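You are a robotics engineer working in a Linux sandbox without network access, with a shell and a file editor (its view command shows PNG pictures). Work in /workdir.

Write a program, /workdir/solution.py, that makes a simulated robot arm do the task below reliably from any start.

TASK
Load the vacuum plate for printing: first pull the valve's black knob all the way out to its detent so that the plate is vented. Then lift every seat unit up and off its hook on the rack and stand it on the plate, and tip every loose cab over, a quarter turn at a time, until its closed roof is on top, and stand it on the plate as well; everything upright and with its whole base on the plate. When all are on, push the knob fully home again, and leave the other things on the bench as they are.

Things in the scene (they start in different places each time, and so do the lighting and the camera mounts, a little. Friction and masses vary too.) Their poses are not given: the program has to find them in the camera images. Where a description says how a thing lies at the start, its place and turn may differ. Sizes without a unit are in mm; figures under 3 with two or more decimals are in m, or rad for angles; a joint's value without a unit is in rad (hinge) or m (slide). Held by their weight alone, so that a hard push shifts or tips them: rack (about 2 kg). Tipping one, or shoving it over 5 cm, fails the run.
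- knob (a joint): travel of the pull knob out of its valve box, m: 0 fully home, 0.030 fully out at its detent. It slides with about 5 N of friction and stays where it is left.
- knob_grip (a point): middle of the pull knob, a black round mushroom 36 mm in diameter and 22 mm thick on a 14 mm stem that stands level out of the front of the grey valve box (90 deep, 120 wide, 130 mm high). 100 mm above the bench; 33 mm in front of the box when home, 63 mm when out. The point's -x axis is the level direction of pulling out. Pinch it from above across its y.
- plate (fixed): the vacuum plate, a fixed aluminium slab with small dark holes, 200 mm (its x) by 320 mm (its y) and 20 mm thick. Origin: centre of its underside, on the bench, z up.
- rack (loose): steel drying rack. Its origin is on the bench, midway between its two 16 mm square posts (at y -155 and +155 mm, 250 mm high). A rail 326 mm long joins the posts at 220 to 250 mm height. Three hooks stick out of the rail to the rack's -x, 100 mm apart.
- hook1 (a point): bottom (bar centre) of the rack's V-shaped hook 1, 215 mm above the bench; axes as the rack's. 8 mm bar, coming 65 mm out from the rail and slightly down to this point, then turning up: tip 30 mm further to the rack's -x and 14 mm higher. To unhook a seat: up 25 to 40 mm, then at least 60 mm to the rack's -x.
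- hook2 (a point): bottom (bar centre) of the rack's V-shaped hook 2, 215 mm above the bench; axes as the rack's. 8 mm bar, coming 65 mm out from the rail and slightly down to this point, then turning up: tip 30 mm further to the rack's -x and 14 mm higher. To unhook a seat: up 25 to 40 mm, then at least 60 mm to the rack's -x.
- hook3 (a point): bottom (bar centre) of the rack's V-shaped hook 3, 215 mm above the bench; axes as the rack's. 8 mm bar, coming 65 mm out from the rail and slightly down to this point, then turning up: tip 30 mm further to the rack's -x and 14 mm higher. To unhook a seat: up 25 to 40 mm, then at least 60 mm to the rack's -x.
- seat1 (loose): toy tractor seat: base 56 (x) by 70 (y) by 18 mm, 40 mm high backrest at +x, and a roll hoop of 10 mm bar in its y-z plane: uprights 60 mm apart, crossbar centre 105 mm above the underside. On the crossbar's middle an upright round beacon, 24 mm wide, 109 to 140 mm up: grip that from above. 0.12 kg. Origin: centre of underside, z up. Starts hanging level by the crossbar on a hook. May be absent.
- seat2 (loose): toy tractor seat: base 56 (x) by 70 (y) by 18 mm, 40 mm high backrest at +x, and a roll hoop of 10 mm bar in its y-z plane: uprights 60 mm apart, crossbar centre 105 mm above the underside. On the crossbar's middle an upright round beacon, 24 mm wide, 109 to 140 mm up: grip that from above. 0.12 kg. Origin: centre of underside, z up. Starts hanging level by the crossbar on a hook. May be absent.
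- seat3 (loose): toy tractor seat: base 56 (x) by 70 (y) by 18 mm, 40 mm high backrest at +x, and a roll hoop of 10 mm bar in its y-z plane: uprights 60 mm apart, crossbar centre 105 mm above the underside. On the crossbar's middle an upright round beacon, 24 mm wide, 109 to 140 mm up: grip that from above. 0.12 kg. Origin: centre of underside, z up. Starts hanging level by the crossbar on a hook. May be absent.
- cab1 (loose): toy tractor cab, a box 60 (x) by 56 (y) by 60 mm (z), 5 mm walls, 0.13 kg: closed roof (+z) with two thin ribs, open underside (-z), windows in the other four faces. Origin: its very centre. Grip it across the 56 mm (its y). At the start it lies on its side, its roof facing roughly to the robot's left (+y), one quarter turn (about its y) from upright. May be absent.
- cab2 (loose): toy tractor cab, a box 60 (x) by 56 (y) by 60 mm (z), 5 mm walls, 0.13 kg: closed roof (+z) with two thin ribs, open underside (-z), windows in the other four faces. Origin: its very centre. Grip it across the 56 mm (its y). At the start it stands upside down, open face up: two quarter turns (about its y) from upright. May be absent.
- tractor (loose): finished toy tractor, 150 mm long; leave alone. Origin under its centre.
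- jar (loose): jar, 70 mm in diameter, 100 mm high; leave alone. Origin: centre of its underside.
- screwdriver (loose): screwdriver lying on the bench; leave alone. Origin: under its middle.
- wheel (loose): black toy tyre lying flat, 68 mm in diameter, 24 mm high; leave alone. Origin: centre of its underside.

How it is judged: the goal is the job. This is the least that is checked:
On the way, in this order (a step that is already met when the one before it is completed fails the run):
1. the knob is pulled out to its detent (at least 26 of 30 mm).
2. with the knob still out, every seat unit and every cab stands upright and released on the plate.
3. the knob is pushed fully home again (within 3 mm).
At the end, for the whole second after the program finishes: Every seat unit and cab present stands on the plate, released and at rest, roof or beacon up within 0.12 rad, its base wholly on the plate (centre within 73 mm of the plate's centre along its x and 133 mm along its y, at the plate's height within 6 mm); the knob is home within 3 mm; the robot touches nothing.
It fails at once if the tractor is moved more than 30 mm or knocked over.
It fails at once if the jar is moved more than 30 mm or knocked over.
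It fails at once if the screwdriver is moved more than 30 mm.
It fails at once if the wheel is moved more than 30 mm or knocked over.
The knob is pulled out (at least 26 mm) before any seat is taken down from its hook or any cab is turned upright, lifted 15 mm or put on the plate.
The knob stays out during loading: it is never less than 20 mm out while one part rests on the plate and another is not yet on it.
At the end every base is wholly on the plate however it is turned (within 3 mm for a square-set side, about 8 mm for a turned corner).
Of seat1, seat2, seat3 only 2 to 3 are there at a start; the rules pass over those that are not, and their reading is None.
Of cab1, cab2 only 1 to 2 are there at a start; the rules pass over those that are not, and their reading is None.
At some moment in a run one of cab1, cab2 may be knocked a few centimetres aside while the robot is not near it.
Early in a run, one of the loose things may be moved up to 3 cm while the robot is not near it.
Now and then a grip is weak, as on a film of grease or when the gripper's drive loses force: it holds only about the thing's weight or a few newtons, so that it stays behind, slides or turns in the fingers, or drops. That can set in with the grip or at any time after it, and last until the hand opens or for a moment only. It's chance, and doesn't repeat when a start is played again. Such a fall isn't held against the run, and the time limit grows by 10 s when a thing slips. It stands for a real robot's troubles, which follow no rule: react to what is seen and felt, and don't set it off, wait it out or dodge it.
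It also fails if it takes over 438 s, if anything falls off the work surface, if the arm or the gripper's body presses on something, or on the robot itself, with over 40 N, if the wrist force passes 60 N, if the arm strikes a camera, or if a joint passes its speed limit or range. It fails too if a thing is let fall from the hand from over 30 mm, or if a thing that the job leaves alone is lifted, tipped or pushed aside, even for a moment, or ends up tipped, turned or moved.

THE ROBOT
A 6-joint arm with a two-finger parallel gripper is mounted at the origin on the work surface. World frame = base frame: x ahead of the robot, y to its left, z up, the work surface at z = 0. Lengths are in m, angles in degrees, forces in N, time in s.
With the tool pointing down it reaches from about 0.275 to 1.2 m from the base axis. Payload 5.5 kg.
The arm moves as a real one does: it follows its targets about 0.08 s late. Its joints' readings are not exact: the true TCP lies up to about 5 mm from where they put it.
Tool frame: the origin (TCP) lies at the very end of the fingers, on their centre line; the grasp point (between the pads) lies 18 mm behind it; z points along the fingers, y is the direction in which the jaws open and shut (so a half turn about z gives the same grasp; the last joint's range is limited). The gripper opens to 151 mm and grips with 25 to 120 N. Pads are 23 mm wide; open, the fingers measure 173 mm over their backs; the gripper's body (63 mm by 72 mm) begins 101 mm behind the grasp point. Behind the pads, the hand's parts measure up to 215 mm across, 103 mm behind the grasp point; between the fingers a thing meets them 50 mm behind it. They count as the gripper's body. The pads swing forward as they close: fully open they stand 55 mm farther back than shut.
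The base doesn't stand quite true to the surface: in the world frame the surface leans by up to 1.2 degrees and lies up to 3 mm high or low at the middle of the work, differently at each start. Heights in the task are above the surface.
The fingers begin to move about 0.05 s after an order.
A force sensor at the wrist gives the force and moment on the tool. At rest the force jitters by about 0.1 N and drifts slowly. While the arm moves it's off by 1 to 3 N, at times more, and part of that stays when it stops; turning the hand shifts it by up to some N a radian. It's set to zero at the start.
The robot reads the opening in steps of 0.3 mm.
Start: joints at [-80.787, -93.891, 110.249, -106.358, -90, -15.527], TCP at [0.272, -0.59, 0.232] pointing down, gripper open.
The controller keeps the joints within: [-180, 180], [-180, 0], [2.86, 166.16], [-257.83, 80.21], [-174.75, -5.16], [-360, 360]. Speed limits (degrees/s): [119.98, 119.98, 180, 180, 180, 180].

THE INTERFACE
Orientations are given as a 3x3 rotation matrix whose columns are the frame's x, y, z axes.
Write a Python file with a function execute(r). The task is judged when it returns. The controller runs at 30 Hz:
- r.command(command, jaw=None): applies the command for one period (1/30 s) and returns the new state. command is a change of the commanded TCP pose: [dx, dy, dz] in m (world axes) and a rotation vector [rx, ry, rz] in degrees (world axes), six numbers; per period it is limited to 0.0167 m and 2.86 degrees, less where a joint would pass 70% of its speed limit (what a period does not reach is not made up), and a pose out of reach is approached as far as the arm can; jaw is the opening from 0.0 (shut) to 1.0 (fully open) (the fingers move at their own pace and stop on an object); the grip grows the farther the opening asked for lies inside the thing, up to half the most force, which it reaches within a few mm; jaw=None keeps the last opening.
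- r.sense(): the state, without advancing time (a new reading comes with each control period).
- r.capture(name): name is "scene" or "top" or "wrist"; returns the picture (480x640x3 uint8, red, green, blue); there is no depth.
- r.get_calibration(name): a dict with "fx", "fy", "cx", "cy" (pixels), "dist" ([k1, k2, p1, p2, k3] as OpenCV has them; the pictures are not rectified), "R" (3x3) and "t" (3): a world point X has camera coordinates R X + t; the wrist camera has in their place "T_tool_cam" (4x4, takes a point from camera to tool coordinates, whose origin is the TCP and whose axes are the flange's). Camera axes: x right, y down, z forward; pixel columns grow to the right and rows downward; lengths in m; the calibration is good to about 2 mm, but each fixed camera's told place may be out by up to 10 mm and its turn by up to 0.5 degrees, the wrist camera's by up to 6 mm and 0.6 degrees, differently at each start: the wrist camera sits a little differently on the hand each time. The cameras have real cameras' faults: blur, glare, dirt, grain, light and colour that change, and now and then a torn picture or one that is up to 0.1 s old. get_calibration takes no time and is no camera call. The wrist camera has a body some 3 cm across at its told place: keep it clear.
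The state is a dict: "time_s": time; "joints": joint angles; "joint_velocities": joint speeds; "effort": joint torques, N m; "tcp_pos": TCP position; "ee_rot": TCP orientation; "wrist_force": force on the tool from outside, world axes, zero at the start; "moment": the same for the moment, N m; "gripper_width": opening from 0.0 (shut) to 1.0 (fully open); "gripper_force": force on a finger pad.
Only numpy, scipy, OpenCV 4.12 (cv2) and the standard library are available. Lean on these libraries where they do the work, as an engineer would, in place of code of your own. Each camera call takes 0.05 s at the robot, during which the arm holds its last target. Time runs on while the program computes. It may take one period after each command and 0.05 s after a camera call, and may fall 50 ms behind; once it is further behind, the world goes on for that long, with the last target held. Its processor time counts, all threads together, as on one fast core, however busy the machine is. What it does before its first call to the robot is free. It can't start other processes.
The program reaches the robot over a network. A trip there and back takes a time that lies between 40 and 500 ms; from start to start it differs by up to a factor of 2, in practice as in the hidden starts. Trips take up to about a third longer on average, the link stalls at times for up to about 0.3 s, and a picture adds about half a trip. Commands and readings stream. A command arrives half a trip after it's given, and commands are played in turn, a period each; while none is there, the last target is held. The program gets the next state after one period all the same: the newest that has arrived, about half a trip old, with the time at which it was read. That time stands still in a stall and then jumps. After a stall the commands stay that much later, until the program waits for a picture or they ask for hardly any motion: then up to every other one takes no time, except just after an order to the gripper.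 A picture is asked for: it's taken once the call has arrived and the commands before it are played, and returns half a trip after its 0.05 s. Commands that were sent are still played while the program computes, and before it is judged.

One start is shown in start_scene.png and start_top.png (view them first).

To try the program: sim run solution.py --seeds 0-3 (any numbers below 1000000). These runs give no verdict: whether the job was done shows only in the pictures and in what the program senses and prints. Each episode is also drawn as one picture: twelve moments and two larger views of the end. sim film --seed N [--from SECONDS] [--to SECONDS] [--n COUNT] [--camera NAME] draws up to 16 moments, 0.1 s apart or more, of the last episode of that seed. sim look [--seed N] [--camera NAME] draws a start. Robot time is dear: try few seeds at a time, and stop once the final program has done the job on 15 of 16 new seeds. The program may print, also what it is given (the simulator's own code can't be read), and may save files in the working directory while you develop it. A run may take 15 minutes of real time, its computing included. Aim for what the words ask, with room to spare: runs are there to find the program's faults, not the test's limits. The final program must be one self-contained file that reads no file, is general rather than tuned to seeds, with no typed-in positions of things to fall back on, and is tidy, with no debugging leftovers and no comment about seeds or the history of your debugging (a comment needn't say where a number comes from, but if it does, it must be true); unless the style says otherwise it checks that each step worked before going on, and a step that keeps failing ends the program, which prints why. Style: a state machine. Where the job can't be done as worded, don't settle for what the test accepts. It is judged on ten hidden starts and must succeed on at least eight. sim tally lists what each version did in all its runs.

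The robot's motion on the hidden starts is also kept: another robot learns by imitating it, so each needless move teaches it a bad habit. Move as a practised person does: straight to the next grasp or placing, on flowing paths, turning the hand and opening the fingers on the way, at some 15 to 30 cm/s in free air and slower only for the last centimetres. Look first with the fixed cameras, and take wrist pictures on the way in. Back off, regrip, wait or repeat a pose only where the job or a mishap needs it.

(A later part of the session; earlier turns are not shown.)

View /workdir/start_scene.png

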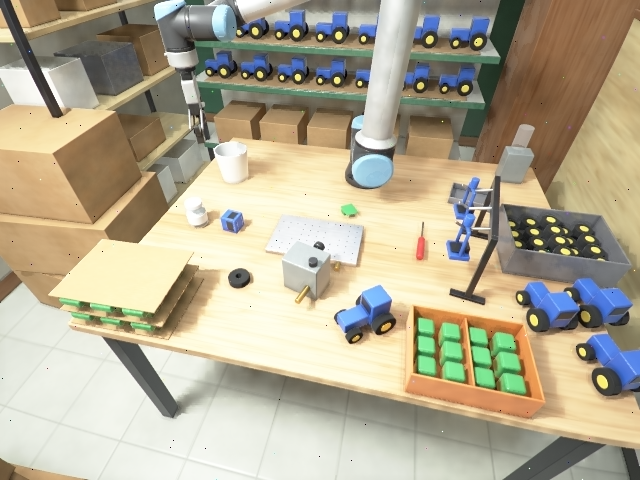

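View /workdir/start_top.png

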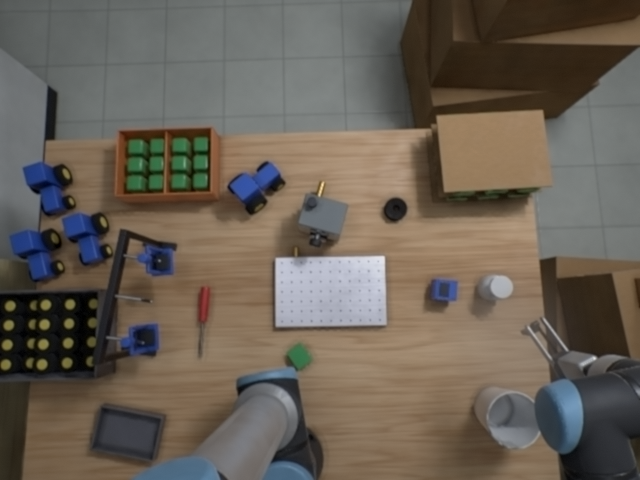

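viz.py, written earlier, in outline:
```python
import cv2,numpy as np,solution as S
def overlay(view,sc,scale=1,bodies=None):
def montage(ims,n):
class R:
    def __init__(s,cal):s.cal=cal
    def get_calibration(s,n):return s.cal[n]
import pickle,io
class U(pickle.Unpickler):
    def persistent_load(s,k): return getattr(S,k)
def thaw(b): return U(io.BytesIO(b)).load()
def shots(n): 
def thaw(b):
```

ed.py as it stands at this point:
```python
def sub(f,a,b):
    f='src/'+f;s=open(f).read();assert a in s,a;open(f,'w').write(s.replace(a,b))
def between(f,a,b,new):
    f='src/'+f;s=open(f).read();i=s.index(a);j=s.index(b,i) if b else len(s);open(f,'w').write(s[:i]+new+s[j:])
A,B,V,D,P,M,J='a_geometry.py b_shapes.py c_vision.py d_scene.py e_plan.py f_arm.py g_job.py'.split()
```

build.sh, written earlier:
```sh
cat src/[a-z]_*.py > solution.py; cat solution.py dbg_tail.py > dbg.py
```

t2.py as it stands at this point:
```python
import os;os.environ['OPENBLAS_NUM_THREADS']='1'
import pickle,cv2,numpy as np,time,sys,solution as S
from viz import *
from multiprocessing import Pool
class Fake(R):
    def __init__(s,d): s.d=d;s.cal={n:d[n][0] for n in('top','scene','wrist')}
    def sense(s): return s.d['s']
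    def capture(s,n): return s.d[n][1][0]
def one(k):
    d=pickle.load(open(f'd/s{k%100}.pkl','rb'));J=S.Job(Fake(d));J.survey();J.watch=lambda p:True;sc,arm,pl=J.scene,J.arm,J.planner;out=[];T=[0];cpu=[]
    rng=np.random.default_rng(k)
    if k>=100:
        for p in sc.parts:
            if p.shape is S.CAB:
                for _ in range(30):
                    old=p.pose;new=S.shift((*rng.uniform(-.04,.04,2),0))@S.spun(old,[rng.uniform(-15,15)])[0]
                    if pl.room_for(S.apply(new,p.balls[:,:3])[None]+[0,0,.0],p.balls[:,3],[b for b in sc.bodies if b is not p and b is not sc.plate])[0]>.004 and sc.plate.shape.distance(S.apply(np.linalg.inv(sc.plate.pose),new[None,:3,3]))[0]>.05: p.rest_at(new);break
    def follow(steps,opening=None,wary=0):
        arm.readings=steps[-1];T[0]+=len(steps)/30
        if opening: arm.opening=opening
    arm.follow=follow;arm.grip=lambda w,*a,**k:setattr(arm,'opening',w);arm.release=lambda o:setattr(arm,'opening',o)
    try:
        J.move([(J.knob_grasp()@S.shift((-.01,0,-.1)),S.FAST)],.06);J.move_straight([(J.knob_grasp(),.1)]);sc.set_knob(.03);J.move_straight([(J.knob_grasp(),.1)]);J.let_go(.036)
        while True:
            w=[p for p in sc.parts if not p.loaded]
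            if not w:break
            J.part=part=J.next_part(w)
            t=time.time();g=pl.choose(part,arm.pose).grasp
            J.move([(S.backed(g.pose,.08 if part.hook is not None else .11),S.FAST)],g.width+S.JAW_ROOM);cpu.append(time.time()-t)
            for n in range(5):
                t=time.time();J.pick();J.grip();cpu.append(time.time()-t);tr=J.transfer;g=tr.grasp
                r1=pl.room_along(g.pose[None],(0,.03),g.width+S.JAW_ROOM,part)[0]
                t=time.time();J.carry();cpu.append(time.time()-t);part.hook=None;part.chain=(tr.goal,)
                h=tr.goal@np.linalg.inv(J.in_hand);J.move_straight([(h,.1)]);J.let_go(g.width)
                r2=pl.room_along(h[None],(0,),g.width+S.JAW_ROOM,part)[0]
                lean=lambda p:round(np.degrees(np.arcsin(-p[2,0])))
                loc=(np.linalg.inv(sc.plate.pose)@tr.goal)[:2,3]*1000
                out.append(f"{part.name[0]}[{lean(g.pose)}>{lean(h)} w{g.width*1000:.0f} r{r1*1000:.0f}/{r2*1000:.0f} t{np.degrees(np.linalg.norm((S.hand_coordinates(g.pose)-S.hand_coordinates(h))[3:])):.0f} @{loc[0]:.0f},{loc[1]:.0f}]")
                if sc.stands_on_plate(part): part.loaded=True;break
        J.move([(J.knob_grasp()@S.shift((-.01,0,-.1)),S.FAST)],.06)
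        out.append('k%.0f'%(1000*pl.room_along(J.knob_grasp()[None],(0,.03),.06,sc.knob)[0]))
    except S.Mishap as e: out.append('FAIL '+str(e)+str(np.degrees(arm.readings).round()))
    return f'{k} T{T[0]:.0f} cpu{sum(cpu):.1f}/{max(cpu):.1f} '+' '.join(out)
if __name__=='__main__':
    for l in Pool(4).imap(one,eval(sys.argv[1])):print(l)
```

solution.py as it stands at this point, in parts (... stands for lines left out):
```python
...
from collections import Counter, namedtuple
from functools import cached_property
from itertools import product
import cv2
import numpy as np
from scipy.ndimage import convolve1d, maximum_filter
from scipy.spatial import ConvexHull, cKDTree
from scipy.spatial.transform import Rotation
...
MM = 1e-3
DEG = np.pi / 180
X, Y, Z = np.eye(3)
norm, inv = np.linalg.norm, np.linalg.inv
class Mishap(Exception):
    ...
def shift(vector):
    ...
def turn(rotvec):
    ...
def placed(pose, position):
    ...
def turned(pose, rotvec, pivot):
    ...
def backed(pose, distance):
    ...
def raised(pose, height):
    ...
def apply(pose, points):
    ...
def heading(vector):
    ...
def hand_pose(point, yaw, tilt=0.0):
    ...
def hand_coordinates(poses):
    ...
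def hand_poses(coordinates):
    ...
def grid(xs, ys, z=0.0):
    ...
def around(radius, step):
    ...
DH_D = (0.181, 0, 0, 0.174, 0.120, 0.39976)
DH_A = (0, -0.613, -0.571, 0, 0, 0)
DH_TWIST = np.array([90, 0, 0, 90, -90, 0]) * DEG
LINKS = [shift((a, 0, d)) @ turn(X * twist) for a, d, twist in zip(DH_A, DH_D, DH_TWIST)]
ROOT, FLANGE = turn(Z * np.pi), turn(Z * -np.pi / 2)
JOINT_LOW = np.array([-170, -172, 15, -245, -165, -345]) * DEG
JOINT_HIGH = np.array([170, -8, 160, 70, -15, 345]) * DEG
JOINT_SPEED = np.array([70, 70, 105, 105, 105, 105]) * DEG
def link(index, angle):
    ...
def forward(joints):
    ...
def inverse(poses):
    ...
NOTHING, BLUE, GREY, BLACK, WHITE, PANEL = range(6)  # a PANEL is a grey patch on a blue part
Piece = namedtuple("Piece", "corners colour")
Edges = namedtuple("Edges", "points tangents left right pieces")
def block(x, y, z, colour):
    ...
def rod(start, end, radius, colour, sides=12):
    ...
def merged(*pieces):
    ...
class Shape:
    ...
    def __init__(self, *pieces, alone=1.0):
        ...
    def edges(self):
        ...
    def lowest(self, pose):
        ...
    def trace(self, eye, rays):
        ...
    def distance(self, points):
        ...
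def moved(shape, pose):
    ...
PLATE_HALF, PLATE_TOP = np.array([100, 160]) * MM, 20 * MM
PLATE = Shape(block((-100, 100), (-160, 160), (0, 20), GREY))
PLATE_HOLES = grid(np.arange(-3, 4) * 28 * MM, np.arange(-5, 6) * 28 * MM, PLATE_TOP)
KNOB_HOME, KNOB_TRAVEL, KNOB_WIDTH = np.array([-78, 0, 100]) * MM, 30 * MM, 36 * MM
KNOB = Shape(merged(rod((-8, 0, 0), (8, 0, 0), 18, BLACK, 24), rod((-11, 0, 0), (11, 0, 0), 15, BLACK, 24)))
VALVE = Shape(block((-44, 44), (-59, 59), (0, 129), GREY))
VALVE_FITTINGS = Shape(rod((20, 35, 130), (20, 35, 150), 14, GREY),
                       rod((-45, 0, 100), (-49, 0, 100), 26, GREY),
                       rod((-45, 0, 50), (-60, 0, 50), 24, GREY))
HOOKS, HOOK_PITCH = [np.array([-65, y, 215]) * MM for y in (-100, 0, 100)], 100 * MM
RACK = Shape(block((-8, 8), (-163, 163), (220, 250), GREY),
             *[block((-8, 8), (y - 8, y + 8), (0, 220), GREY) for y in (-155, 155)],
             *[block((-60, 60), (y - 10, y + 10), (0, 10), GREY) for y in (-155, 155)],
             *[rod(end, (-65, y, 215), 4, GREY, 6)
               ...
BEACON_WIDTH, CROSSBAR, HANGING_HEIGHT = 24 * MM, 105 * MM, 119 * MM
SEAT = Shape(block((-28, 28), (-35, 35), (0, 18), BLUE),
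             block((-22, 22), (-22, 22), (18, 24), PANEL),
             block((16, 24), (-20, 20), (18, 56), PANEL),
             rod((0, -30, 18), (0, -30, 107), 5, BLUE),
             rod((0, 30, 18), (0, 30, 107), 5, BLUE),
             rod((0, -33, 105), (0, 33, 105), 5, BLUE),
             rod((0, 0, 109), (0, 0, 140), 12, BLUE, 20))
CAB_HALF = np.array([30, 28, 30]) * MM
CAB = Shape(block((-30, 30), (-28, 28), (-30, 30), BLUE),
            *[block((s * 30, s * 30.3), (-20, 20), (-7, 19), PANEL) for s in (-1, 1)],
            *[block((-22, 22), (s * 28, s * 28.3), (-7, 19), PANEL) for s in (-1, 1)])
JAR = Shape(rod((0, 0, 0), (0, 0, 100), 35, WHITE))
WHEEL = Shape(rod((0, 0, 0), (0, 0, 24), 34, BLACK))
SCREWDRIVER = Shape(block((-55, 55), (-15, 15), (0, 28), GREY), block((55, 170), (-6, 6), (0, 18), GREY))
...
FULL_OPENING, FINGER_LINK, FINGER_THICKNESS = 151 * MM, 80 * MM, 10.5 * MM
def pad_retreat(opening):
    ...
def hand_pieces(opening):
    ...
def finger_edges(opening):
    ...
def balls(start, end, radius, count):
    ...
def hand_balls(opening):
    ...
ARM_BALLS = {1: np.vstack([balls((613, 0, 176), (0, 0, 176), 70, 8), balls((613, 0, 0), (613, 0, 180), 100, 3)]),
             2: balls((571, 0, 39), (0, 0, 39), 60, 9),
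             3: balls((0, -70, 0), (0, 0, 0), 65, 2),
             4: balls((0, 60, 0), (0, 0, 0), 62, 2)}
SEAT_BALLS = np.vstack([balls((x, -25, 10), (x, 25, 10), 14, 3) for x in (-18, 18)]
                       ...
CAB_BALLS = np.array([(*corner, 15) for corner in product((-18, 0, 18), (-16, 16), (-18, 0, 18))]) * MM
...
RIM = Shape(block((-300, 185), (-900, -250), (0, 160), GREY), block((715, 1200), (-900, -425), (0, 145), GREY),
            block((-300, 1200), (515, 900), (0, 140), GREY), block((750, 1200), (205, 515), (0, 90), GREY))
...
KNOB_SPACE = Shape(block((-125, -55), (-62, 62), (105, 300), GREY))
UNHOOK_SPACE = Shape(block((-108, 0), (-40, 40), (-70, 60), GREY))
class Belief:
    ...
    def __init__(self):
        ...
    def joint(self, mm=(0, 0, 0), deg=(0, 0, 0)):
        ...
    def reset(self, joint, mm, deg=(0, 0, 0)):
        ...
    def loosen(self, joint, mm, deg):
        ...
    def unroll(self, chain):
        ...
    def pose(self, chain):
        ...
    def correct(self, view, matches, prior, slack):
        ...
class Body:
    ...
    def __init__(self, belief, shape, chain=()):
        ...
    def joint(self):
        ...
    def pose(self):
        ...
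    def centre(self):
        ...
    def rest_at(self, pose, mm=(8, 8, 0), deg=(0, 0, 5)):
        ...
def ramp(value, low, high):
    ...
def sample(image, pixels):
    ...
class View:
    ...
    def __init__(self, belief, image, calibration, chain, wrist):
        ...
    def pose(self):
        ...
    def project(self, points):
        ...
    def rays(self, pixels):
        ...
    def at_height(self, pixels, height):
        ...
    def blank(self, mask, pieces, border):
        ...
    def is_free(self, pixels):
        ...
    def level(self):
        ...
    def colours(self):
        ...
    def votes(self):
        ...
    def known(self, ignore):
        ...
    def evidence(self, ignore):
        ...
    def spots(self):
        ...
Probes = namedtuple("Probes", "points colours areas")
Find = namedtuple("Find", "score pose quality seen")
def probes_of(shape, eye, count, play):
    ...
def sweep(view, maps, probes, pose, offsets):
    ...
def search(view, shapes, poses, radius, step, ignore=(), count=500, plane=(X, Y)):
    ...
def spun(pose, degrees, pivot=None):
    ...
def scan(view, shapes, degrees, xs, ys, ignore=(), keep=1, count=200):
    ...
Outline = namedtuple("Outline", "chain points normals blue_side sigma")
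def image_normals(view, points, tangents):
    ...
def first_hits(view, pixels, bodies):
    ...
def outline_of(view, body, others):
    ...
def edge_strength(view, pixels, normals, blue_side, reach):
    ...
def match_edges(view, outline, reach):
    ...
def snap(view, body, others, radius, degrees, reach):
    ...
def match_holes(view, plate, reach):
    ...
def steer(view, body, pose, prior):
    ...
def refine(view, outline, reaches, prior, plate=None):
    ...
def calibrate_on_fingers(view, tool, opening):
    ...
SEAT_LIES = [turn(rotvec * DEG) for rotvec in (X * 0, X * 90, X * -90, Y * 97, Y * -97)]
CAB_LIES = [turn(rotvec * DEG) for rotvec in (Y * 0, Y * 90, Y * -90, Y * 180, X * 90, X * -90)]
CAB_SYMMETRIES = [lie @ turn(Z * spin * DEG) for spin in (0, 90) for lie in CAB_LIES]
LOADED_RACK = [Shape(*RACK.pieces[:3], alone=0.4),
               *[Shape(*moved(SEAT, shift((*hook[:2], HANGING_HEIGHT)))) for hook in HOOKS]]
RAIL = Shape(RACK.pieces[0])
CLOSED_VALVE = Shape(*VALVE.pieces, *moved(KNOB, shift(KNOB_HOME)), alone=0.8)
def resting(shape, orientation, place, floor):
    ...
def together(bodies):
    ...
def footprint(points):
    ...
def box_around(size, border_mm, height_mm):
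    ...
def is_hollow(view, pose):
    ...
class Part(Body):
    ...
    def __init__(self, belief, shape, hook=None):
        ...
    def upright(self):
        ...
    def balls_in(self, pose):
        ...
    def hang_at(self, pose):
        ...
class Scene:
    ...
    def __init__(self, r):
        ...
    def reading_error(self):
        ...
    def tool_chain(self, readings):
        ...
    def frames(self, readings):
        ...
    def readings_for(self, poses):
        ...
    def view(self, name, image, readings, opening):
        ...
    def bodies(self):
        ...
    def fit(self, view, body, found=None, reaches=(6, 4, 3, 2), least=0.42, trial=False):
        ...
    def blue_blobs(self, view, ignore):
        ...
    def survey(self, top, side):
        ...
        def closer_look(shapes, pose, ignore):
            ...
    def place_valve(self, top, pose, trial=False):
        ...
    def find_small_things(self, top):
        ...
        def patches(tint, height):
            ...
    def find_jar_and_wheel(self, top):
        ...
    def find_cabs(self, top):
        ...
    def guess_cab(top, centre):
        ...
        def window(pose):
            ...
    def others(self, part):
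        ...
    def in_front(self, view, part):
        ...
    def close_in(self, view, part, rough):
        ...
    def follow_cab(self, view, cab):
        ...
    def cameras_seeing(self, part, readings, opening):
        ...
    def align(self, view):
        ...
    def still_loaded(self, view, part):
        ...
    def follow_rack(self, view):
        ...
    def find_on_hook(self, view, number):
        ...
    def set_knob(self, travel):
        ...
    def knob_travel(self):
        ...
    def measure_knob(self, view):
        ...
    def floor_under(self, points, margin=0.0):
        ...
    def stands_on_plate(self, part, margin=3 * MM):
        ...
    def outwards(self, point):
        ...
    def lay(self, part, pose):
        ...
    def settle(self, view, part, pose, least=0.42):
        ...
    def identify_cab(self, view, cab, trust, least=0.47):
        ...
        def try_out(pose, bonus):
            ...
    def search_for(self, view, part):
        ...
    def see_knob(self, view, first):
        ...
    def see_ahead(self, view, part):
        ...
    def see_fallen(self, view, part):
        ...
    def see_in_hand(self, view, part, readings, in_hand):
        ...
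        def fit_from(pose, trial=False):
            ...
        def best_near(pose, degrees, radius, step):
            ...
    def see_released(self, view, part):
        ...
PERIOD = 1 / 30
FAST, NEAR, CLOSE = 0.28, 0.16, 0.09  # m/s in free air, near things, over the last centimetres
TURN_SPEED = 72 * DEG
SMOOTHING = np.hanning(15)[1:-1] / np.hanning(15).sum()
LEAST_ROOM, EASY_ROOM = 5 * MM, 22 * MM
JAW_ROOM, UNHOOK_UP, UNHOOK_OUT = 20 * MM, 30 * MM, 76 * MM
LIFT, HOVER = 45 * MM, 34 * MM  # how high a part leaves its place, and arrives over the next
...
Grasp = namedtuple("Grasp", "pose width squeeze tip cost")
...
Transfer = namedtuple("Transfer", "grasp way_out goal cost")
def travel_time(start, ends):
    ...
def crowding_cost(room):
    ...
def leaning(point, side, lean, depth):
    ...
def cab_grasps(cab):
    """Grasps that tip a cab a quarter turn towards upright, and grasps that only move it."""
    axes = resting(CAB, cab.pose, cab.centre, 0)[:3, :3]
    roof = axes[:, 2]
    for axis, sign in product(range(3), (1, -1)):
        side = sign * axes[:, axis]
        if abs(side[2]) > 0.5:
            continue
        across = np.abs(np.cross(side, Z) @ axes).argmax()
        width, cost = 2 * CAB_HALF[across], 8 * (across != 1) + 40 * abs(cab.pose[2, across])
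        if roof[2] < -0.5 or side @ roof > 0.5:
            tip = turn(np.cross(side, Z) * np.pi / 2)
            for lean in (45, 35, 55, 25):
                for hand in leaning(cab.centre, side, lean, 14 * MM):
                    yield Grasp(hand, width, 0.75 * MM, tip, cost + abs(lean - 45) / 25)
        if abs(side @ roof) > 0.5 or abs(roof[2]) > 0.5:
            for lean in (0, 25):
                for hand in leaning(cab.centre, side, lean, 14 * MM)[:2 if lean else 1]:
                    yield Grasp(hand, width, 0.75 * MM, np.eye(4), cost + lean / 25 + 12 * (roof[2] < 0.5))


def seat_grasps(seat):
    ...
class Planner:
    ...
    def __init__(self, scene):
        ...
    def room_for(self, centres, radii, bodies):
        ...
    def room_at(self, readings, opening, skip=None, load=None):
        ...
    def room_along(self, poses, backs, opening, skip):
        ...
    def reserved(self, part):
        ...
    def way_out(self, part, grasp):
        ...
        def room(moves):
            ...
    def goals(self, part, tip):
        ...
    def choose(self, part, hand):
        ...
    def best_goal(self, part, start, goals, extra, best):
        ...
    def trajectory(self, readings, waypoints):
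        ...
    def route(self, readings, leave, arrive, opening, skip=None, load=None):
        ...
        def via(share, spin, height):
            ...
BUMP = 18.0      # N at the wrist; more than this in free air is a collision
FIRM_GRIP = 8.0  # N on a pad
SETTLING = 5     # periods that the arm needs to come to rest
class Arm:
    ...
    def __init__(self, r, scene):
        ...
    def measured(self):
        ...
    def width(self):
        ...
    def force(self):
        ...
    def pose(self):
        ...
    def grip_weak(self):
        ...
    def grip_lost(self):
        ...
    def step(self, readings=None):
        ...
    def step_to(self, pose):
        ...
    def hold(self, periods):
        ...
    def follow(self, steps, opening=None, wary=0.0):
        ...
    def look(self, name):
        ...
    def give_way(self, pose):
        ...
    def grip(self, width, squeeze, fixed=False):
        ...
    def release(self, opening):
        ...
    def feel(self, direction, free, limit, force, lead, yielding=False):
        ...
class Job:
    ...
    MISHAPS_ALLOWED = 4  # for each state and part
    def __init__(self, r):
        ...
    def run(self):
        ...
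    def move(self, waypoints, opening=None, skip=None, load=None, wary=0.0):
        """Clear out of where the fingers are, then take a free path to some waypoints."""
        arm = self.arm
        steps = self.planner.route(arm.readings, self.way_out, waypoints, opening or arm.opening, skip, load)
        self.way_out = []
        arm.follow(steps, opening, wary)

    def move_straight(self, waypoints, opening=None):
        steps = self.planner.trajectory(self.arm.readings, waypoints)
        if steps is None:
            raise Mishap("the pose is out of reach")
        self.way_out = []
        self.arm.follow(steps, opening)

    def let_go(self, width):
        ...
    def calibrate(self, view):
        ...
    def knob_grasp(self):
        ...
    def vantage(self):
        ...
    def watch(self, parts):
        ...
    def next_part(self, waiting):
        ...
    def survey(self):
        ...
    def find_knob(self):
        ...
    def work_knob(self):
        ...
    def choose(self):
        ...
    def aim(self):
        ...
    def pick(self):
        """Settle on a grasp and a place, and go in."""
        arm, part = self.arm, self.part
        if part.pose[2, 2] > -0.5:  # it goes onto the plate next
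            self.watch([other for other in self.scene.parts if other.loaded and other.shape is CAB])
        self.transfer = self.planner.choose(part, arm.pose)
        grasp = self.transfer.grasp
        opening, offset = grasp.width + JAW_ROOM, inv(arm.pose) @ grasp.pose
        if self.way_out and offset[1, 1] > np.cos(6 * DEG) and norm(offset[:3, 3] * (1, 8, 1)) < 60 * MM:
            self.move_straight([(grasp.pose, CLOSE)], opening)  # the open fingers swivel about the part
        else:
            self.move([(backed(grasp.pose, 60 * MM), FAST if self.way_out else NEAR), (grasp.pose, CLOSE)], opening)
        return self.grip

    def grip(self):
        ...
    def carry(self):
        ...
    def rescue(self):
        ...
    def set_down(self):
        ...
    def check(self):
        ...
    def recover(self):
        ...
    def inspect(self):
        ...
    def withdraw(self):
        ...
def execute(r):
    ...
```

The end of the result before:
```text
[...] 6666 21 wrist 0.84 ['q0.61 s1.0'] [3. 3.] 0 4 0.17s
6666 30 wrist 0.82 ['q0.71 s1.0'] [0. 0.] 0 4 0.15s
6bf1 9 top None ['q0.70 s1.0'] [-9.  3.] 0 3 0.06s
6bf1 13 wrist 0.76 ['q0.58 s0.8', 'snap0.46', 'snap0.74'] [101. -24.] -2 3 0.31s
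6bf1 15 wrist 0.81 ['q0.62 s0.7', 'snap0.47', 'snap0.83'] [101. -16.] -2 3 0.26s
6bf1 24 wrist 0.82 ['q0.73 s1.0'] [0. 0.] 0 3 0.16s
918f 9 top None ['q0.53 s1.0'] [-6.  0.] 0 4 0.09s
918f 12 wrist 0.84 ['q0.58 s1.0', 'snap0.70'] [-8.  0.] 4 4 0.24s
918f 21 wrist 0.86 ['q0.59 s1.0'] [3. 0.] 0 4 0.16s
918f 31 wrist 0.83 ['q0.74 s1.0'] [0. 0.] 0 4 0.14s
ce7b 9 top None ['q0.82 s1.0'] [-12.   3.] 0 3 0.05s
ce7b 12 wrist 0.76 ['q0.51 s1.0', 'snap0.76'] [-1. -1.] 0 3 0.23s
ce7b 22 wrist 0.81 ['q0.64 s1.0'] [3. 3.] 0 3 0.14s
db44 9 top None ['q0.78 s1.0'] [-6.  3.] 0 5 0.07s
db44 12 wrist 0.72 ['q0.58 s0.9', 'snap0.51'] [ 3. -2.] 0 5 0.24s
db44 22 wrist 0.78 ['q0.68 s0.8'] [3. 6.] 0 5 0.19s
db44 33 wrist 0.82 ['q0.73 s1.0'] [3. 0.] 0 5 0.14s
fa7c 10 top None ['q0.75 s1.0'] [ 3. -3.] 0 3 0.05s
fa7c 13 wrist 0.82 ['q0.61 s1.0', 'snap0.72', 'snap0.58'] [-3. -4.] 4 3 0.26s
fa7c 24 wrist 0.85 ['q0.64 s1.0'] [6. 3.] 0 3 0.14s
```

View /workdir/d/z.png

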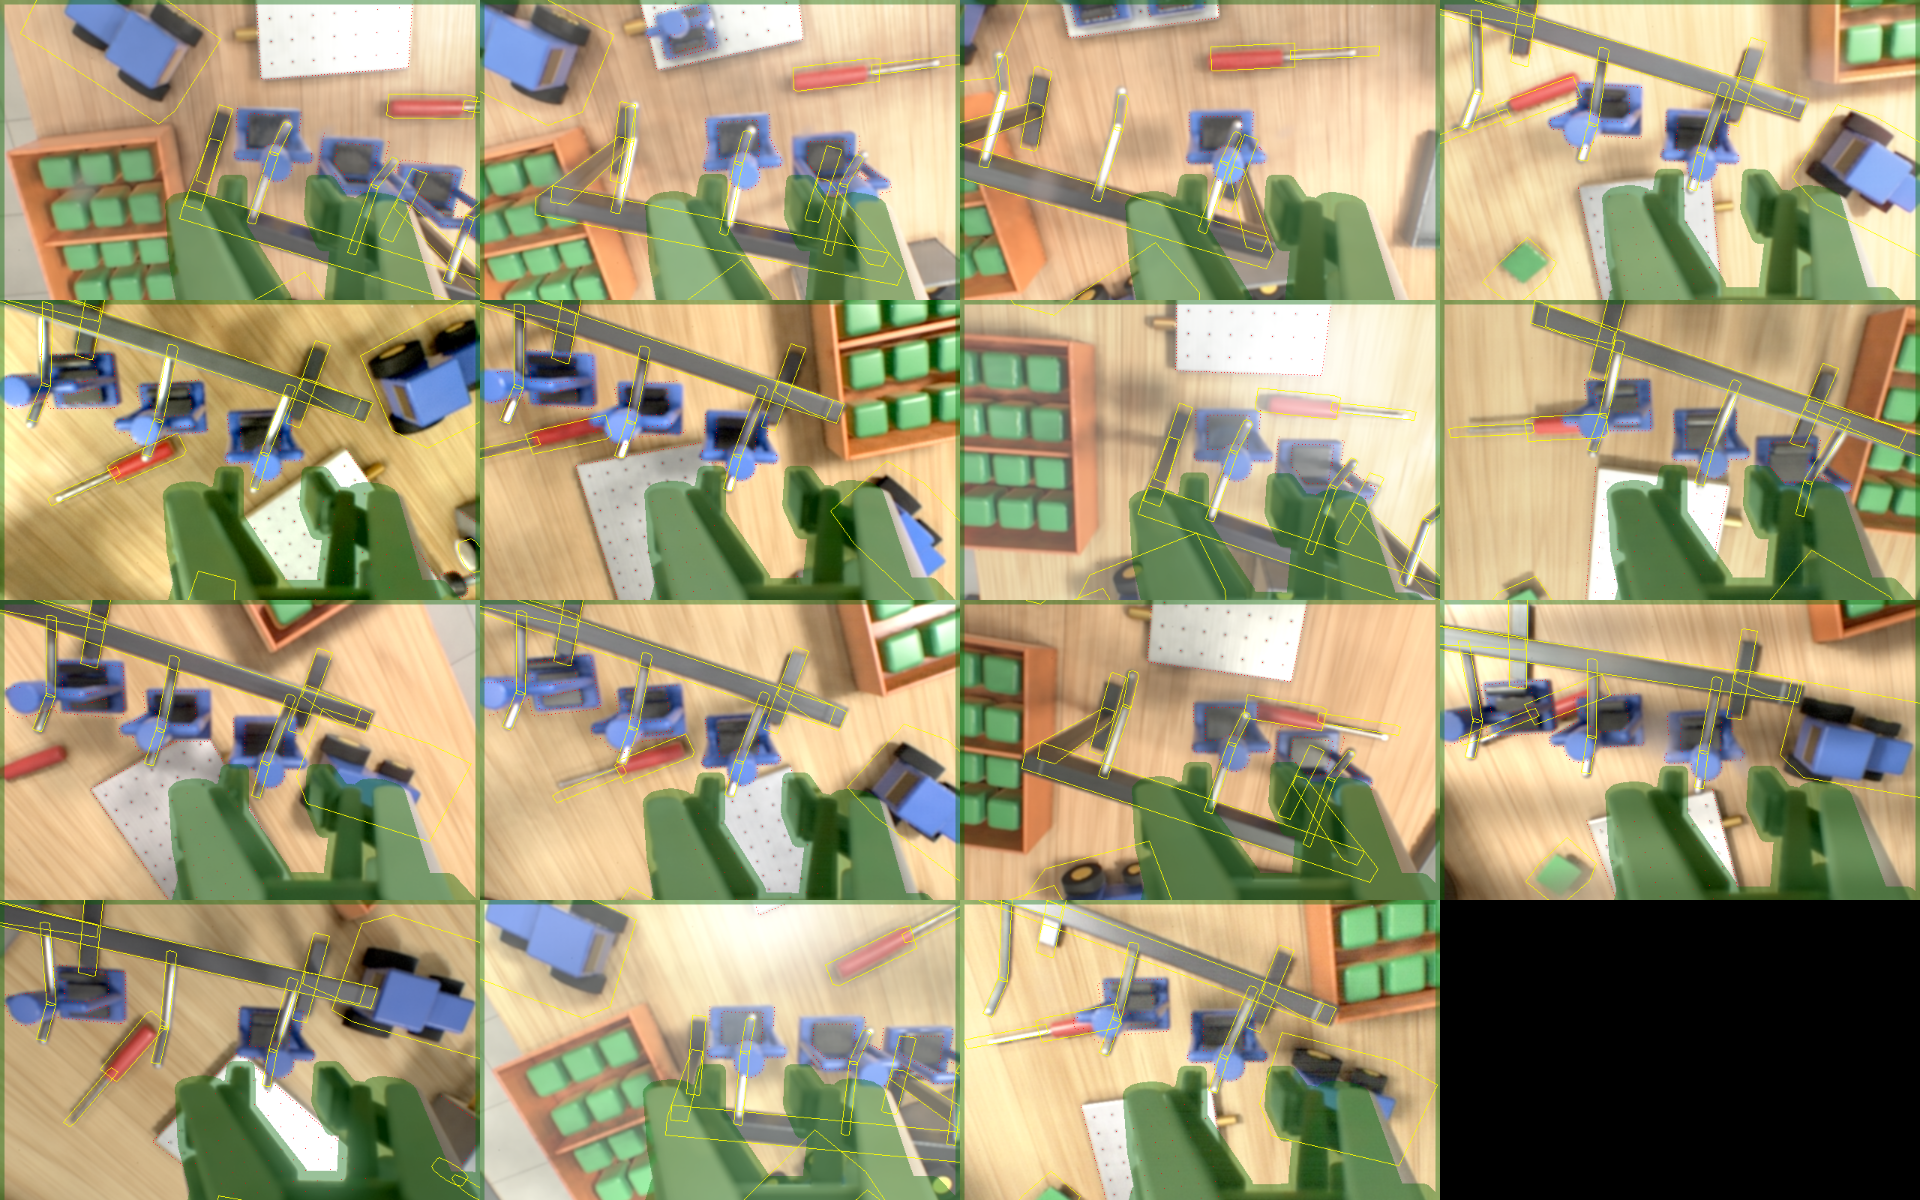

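```bash
cd /workdir && python3 - <<'E'
from viz import *
import time
np.set_printoptions(precision=3,suppress=True,linewidth=200)
x=[x for x in shots('ce7b') if x['state']=='aim'][-1];sc,p,_=thaw(x['after']);pl=S.Planner(sc);t0=shots('ce7b')[0];pl.bare_bench=sc.view('top',t0['img'],t0['q'],t0['w'])
t=time.time();tr=pl.choose(p,sc.frames(x['q'])[5]);print(time.time()-t,tr.cost,S.hand_coordinates(tr.grasp.pose),[(w-tr.grasp.pose)[:3,3] for w,_ in tr.way_out],tr.goal[:3,3],sc.knob.centre,p.centre)
ih=np.linalg.inv(tr.grasp.pose)@p.pose;q=sc.readings_for(tr.grasp.pose[None])[0][0]
st=pl.route(q,tr.way_out,[(S.raised(tr.goal@np.linalg.inv(ih),S.HOVER),S.FAST)],.056,p,p.balls_in(ih));print((1000*pl.room_at(st,.056,p,p.balls_in(ih))).round())
E
python3 - <<'E'
s=open('/workdir/t2.py').read()
s=s.replace("        arm.readings=steps[-1];T[0]","""        if wary is not None and J.transfer and J.part.hook is None and getattr(J,'_c',0):
            ld=J.part.balls_in(J.in_hand);m=pl.room_at(steps,arm.opening,J.part,ld);low.append(m[8:].min()*1000)
        arm.readings=steps[-1];T[0]""").replace("T=[0];","T=[0];low=[];").replace("t=time.time();J.carry();","t=time.time();J._c=1;J.carry();J._c=0;")
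s=s.replace("return f'{k} T{T[0]:.0f} cpu","return f'{k} low{min(low,default=0):.0f} T{T[0]:.0f} cpu").replace("r{r1*1000:.0f}/","o{len(tr.way_out)} r{r1*1000:.0f}/")
open('/workdir/t2.py','w').write(s)
E
python3 t2.py "list(range(36))+list(range(100,136))+list(range(200,236))" > d/t2.txt; grep -c . d/t2.txt; grep "FAIL\|o3\|w60" d/t2.txt | sed 's/s\[[^]]*\] //g'; cut -d' ' -f2 d/t2.txt | sort | uniq -c | tr '\n' ' '; cut -d' ' -f4 d/t2.txt | sort | tail -5
```

```text
0.5223934650421143 8.19782693991177 [ 0.584 -0.225  0.02  -2.906  0.785 -0.   ] [array([0.   , 0.   , 0.008]), array([-0.049, -0.049,  0.008]), array([-0.049, -0.049,  0.045])] [ 0.605 -0.347  0.03 ] [ 0.569 -0.206  0.1  ] [ 0.575 -0.227  0.03 ]
[ 5.  5.  5.  5.  6.  6.  7.  8.  9. 10. 11. 12. 12. 12. 12. 12. 13. 13. 13. 13. 13. 13. 13. 13. 13. 13. 13. 13. 13. 13. 13. 14. 15. 17. 19. 23. 26. 31. 30. 29. 28. 27. 27. 27. 27. 28. 29. 30. 30.
 31. 32. 33. 30. 28. 27. 27. 27. 26. 26. 25. 25. 25. 26. 28. 31. 33. 35. 37. 38. 38. 38. 38. 38. 38. 38. 39. 39. 39. 39. 39. 39. 39. 39. 39. 39. 39.]
108
15 low10 T42 cpu5.3/0.8 c[35>-55 w56 o1 r29/27 t103 @-60,-108] c[-35>55 w56 o3 r18/27 t138 @73,-296] c[-45>45 w56 o1 r28/13 t109 @48,-48] k35
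117 low18 T36 cpu3.6/0.5 c[45>-45 w60 o1 r22/27 t127 @86,-380] c[45>-45 w60 o1 r18/29 t90 @48,-120] c[45>-45 w56 o1 r28/26 t90 @-48,-108] k35
203 low14 T31 cpu2.4/0.5 c[35>-55 w60 o1 r26/23 t91 @118,-310] c[45>-45 w60 o1 r27/23 t115 @-48,-120] k34
215 low10 T42 cpu5.5/0.8 c[35>-55 w56 o1 r29/27 t111 @-60,-108] c[-45>45 w56 o3 r15/23 t127 @71,-295] c[-45>45 w56 o1 r28/13 t107 @48,-48] k35
      2 low10       2 low12       4 low13       2 low14       4 low16       1 low17       3 low18       4 low19       1 low20       5 low21      75 low22       2 low6       1 low7       2 low9 cpu6.1/0.9
cpu6.2/1.2
cpu6.2/1.5
cpu6.4/1.5
cpu6.8/1.7
```

```bash
cd /workdir && python3 - <<'E'
from ed import *
sub(P,"8 * (across != 1)","30 * (across != 1)")
sub(J,"            self.move_straight([(grasp.pose, CLOSE)], opening)  # the open fingers swivel about the part","            self.way_out = []  # the open fingers swivel about the part\n            self.move([(grasp.pose, CLOSE)], opening, skip=part)")
sub(J,"def move_straight(self, waypoints, opening=None):","def move_straight(self, waypoints):")
sub(J,"self.arm.follow(steps, opening)\n\n    def let_go","self.arm.follow(steps)\n\n    def let_go")
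E
sh build.sh; python3 t2.py "list(range(36))+[117,203]" > d/t2.txt;  grep "FAIL\|o3\|w60\|^117\|^203" d/t2.txt | sed 's/s\[[^]]*\] //g'; cut -d' ' -f3 d/t2.txt | tr '\n' ' '; rm -f d/run_{5bab,47d7,58b1,1362,6666,2246}*; sim run dbg.py --seeds 60,62,64-67 2>&1 | tee d/o64.txt | grep -v "drawn\|peaks\|printed"
```

```text
15 low10 T42 cpu5.2/0.8 c[35>-55 w56 o1 r29/27 t103 @-60,-108] c[-35>55 w56 o3 r18/27 t138 @73,-296] c[-45>45 w56 o1 r28/13 t109 @48,-48] k35
117 low18 T36 cpu3.6/0.5 c[45>-45 w60 o1 r22/27 t127 @86,-380] c[45>-45 w60 o1 r18/29 t90 @48,-120] c[45>-45 w56 o1 r28/26 t90 @-48,-108] k35
203 low14 T31 cpu2.6/0.5 c[35>-55 w60 o1 r26/23 t91 @118,-310] c[45>-45 w60 o1 r27/23 t115 @-48,-120] k34
T36 T26 T35 T31 T36 T31 T25 T39 T31 T37 T41 T35 T38 T31 T29 T42 T26 T36 T36 T39 T36 T30 T44 T46 T30 T43 T44 T37 T30 T35 T25 T44 T35 T32 T43 T31 T36 T31 seed 60: ran (61.96 s, 3.25 s of it while the program computed)
    /workdir/d/run_ce7b.pkl
      0.0 survey     0.96 0.87 0.84 0.56 0.42 0.44 0.87
      0.9 find_knob  0.87 0.37
      4.2 work_knob  feel(free 28.5 lim 37.0)=30.2
      9.0 aim       seat 0.87
     16.0 set_down  seat 0.76 0.76 feel(free 30.3 lim 40.0)=34.5
     19.4 check     seat 0.65
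     19.8 aim       seat 0.85
     26.4 set_down  seat 0.80 0.80 feel(free 32.5 lim 40.0)=34.5
     29.0 check     seat 0.65
     29.7 aim       cab 0.60 0.82 0.82
     39.5 set_down  cab 0.86 0.86 feel(free 32.5 lim 40.2)=35.1
     42.3 check     cab 0.83 0.55 0.83
     47.3 set_down  cab 0.99 0.99 feel(free 32.5 lim 41.1)=35.7
     50.3 check     cab 0.94 0.94 0.94 0.25 0.60 0.62 0.94
     50.6 find_knob cab
     54.3 inspect   cab cab:True seat:True seat:True
     54.6 work_knob cab feel(free 28.5 lim 37.0)=30.3
     58.9 withdraw  cab cab:True
    Done after 60.5 s: 3 parts stand on the plate.
    peak 26 N
seed 62: ran (81.17 s, 5.68 s of it while the program computed)
    /workdir/d/run_027c.pkl
      0.0 survey     0.94 0.84 0.77 0.49 0.36 0.39 0.84
      1.1 find_knob  0.75 0.60
      5.0 work_knob  feel(free 28.5 lim 37.0)=29.6
     10.0 aim       seat 0.82
     16.7 set_down  seat 0.85 0.85 feel(free 32.5 lim 40.0)=34.4
     19.5 check     seat 0.80
     19.9 aim       seat 0.78
     26.6 set_down  seat 0.78 0.78 feel(free 32.5 lim 40.0)=34.0
     29.3 check     seat 0.79
     29.7 aim       seat 0.78
     36.9 set_down  seat 0.83 0.83 feel(free 32.5 lim 40.0)=34.0
     39.5 check     seat 0.77
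     40.4 aim       cab 0.94 0.61 0.94
     47.6 set_down  cab 0.84 0.84 feel(free 32.5 lim 40.0)=34.2
     50.3 check     cab 0.56 0.39 0.57
     50.7 aim       cab 0.93 0.68 0.94
     58.9 set_down  cab 0.79 0.79 feel(free 32.5 lim 40.0)=34.5
     61.8 check     cab 0.76 0.50 0.76
     62.2 pick      cab cab:True
     67.9 set_down  cab 0.92 0.92 feel(free 32.5 lim 40.2)=34.0
     70.6 check     cab 0.93 0.92 0.92 0.61 0.58 0.58 0.92
     71.0 find_knob cab
     73.5 inspect   cab cab:True cab:True seat:True seat:True seat:True
     73.9 work_knob cab feel(free 28.5 lim 37.0)=30.3
     78.4 withdraw  cab
    Done after 79.6 s: 5 parts stand on the plate.
    peak 33 N
seed 64: ran (89.2 s, 5.14 s of it while the program computed)
    /workdir/d/run_117f.pkl
      0.0 survey     0.95 0.86 0.85 0.37 0.35 0.31 0.86
      1.1 find_knob  0.78 0.48
      4.4 work_knob  feel(free 22.9 lim 31.4)=29.7
     10.6 aim       seat 0.84
     18.3 set_down  seat 0.84 0.84 feel(free 32.5 lim 40.0)=33.8
     20.9 check     seat 0.74
     21.3 aim       seat 0.85
     29.0 set_down  seat 0.85 0.85 feel(free 32.5 lim 40.0)=34.2
     31.7 check     seat 0.79
     32.1 aim       seat 0.89
     40.7 set_down  seat 0.81 0.81 feel(free 32.5 lim 40.0)=33.5
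     43.2 check     seat 0.76
     44.1 aim       cab 0.95 0.47 0.94
     51.4 set_down  cab 0.83 0.83 feel(free 32.5 lim 40.0)=34.1
     54.1 check     cab 0.88 0.49 0.88
     54.5 aim       cab 0.98 0.62 0.98
     61.6 set_down  cab 0.99 0.99 feel(free 32.5 lim 40.0)=34.5
     64.4 check     cab 0.84 0.83 0.56 0.84
     64.8 pick      cab cab:True
     73.2 set_down  cab 0.84 0.84 feel(free 32.5 lim 40.8)=35.3
     76.4 check     cab 0.73 0.74
     76.8 find_knob cab 0.72
     79.9 inspect   cab cab:True cab:True seat:True seat:True seat:True
     80.9 work_knob cab feel(free 28.2 lim 36.7)=30.4
     85.9 withdraw  cab cab:True
    Done after 87.7 s: 5 parts stand on the plate.
    peak 31 N
seed 65: ran (80.45 s, 5.05 s of it while the program computed)
    /workdir/d/run_dcc3.pkl
      0.0 survey     0.97 0.88 0.89 0.45 0.39 0.39 0.88
      1.0 find_knob  0.77 0.68
      4.8 work_knob  feel(free 28.5 lim 37.0)=28.5
      9.4 aim       seat 0.79
     16.1 set_down  seat 0.79 0.79 feel(free 32.4 lim 40.0)=33.8
     18.6 check     seat 0.76
     19.0 aim       seat 0.79
     25.6 set_down  seat 0.85 0.85 feel(free 32.5 lim 40.0)=34.6
     28.4 check     seat 0.80
     28.8 aim       seat 0.88
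     36.4 set_down  seat 0.79 0.79 feel(free 32.5 lim 40.0)=35.1
     39.3 check     seat 0.80
     40.1 aim       cab 0.91 0.51 0.91
     47.2 set_down  cab 0.92 0.92 feel(free 32.5 lim 40.2)=34.2
     50.0 check     cab 0.95 1.00 0.95 0.51 0.74 0.76 0.95
     50.3 aim       cab 0.50 0.54 0.54 0.93 0.93
     59.0 set_down  cab 0.99 0.99 feel(free 32.5 lim 40.0)=33.9
     61.5 check     cab 0.94 0.94 0.79 0.79 0.93
     61.9 pick      cab cab:True
     67.3 set_down  cab 0.84 0.84 feel(free 32.5 lim 40.5)=33.8
     69.8 check     cab 0.75 0.56 0.75
     70.2 find_knob cab
     72.5 inspect   cab cab:True cab:True seat:True seat:True seat:True
     72.9 work_knob cab feel(free 28.5 lim 37.0)=30.3
     77.7 withdraw  cab
    Done after 78.9 s: 5 parts stand on the plate.
    peak 31 N
seed 66: ran (53.48 s, 5.69 s of it while the program computed)
    /workdir/d/run_cf08.pkl
      0.0 survey     0.97 0.84 0.77 0.37 0.46 0.63 0.84
      1.4 find_knob  0.72 0.68
      5.7 work_knob  feel(free 28.5 lim 37.0)=30.0
     11.1 aim       seat 0.75
     18.3 set_down  seat 0.80 0.80 feel(free 32.5 lim 40.0)=34.7
     21.6 check     seat 0.57
     22.2 aim       seat 0.70
     28.6 set_down  seat 0.77 0.77 feel(free 32.5 lim 40.0)=33.9
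     31.6 check     seat 0.75
     32.1 aim       seat 0.83
    37.0 s, carry: there is no free path for the arm
     37.0 rescue    seat
     37.0 set_down  seat 0.75 0.75 feel(free 0.0 lim 6.0)=0.1
     38.6 check     seat 0.81
    40.7 s, carry: there is no free path for the arm
     40.7 rescue    seat
     40.7 set_down  seat 0.73 0.73 feel(free 0.0 lim 6.0)=0.0
     42.3 check     seat 0.77
    44.4 s, carry: there is no free path for the arm
     44.4 rescue    seat
     44.4 set_down  seat 0.72 0.72 feel(free 0.0 lim 6.0)=0.0
     46.0 check     seat 0.80
    48.1 s, carry: there is no free path for the arm
     48.1 rescue    seat
     48.1 set_down  seat 0.73 0.73 feel(free 0.0 lim 6.0)=0.1
     49.7 check     seat 0.78
    51.8 s, carry: there is no free path for the arm
    Stopping: carry keeps failing.
    peak 29 N
seed 67: ran (61.99 s, 3.38 s of it while the program computed)
    /workdir/d/run_96fc.pkl
      0.0 survey     0.99 0.79 0.81 0.48 0.44 0.32 0.79
      0.9 find_knob  0.83 0.64
      4.7 work_knob  feel(free 28.5 lim 37.0)=30.1
      9.5 aim       seat 0.82
     16.4 set_down  seat 0.85 0.85 feel(free 32.5 lim 40.0)=34.8
     19.2 check     seat 0.79
     19.5 aim       seat 0.83
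     25.7 set_down  seat 0.83 0.83 feel(free 32.5 lim 40.0)=34.3
     28.3 check     seat 0.72
     29.1 aim       cab 0.49 0.49 0.52 0.57 0.67 0.99 0.99 0.99
     39.0 set_down  cab 0.70 0.70 feel(free 30.0 lim 40.0)=36.1
     42.9 check     cab 0.77 0.66 0.78
     47.8 set_down  cab 0.99 0.99 feel(free 32.5 lim 40.7)=35.9
     51.0 check     cab 0.95 0.41 0.41 0.56 0.56 0.56 0.95
     51.3 find_knob cab
     54.2 inspect   cab cab:True seat:True seat:True
     54.6 work_knob cab feel(free 28.5 lim 37.0)=30.3
     58.9 withdraw  cab cab:True
    Done after 60.5 s: 3 parts stand on the plate.
    peak 30 N
6 run
```

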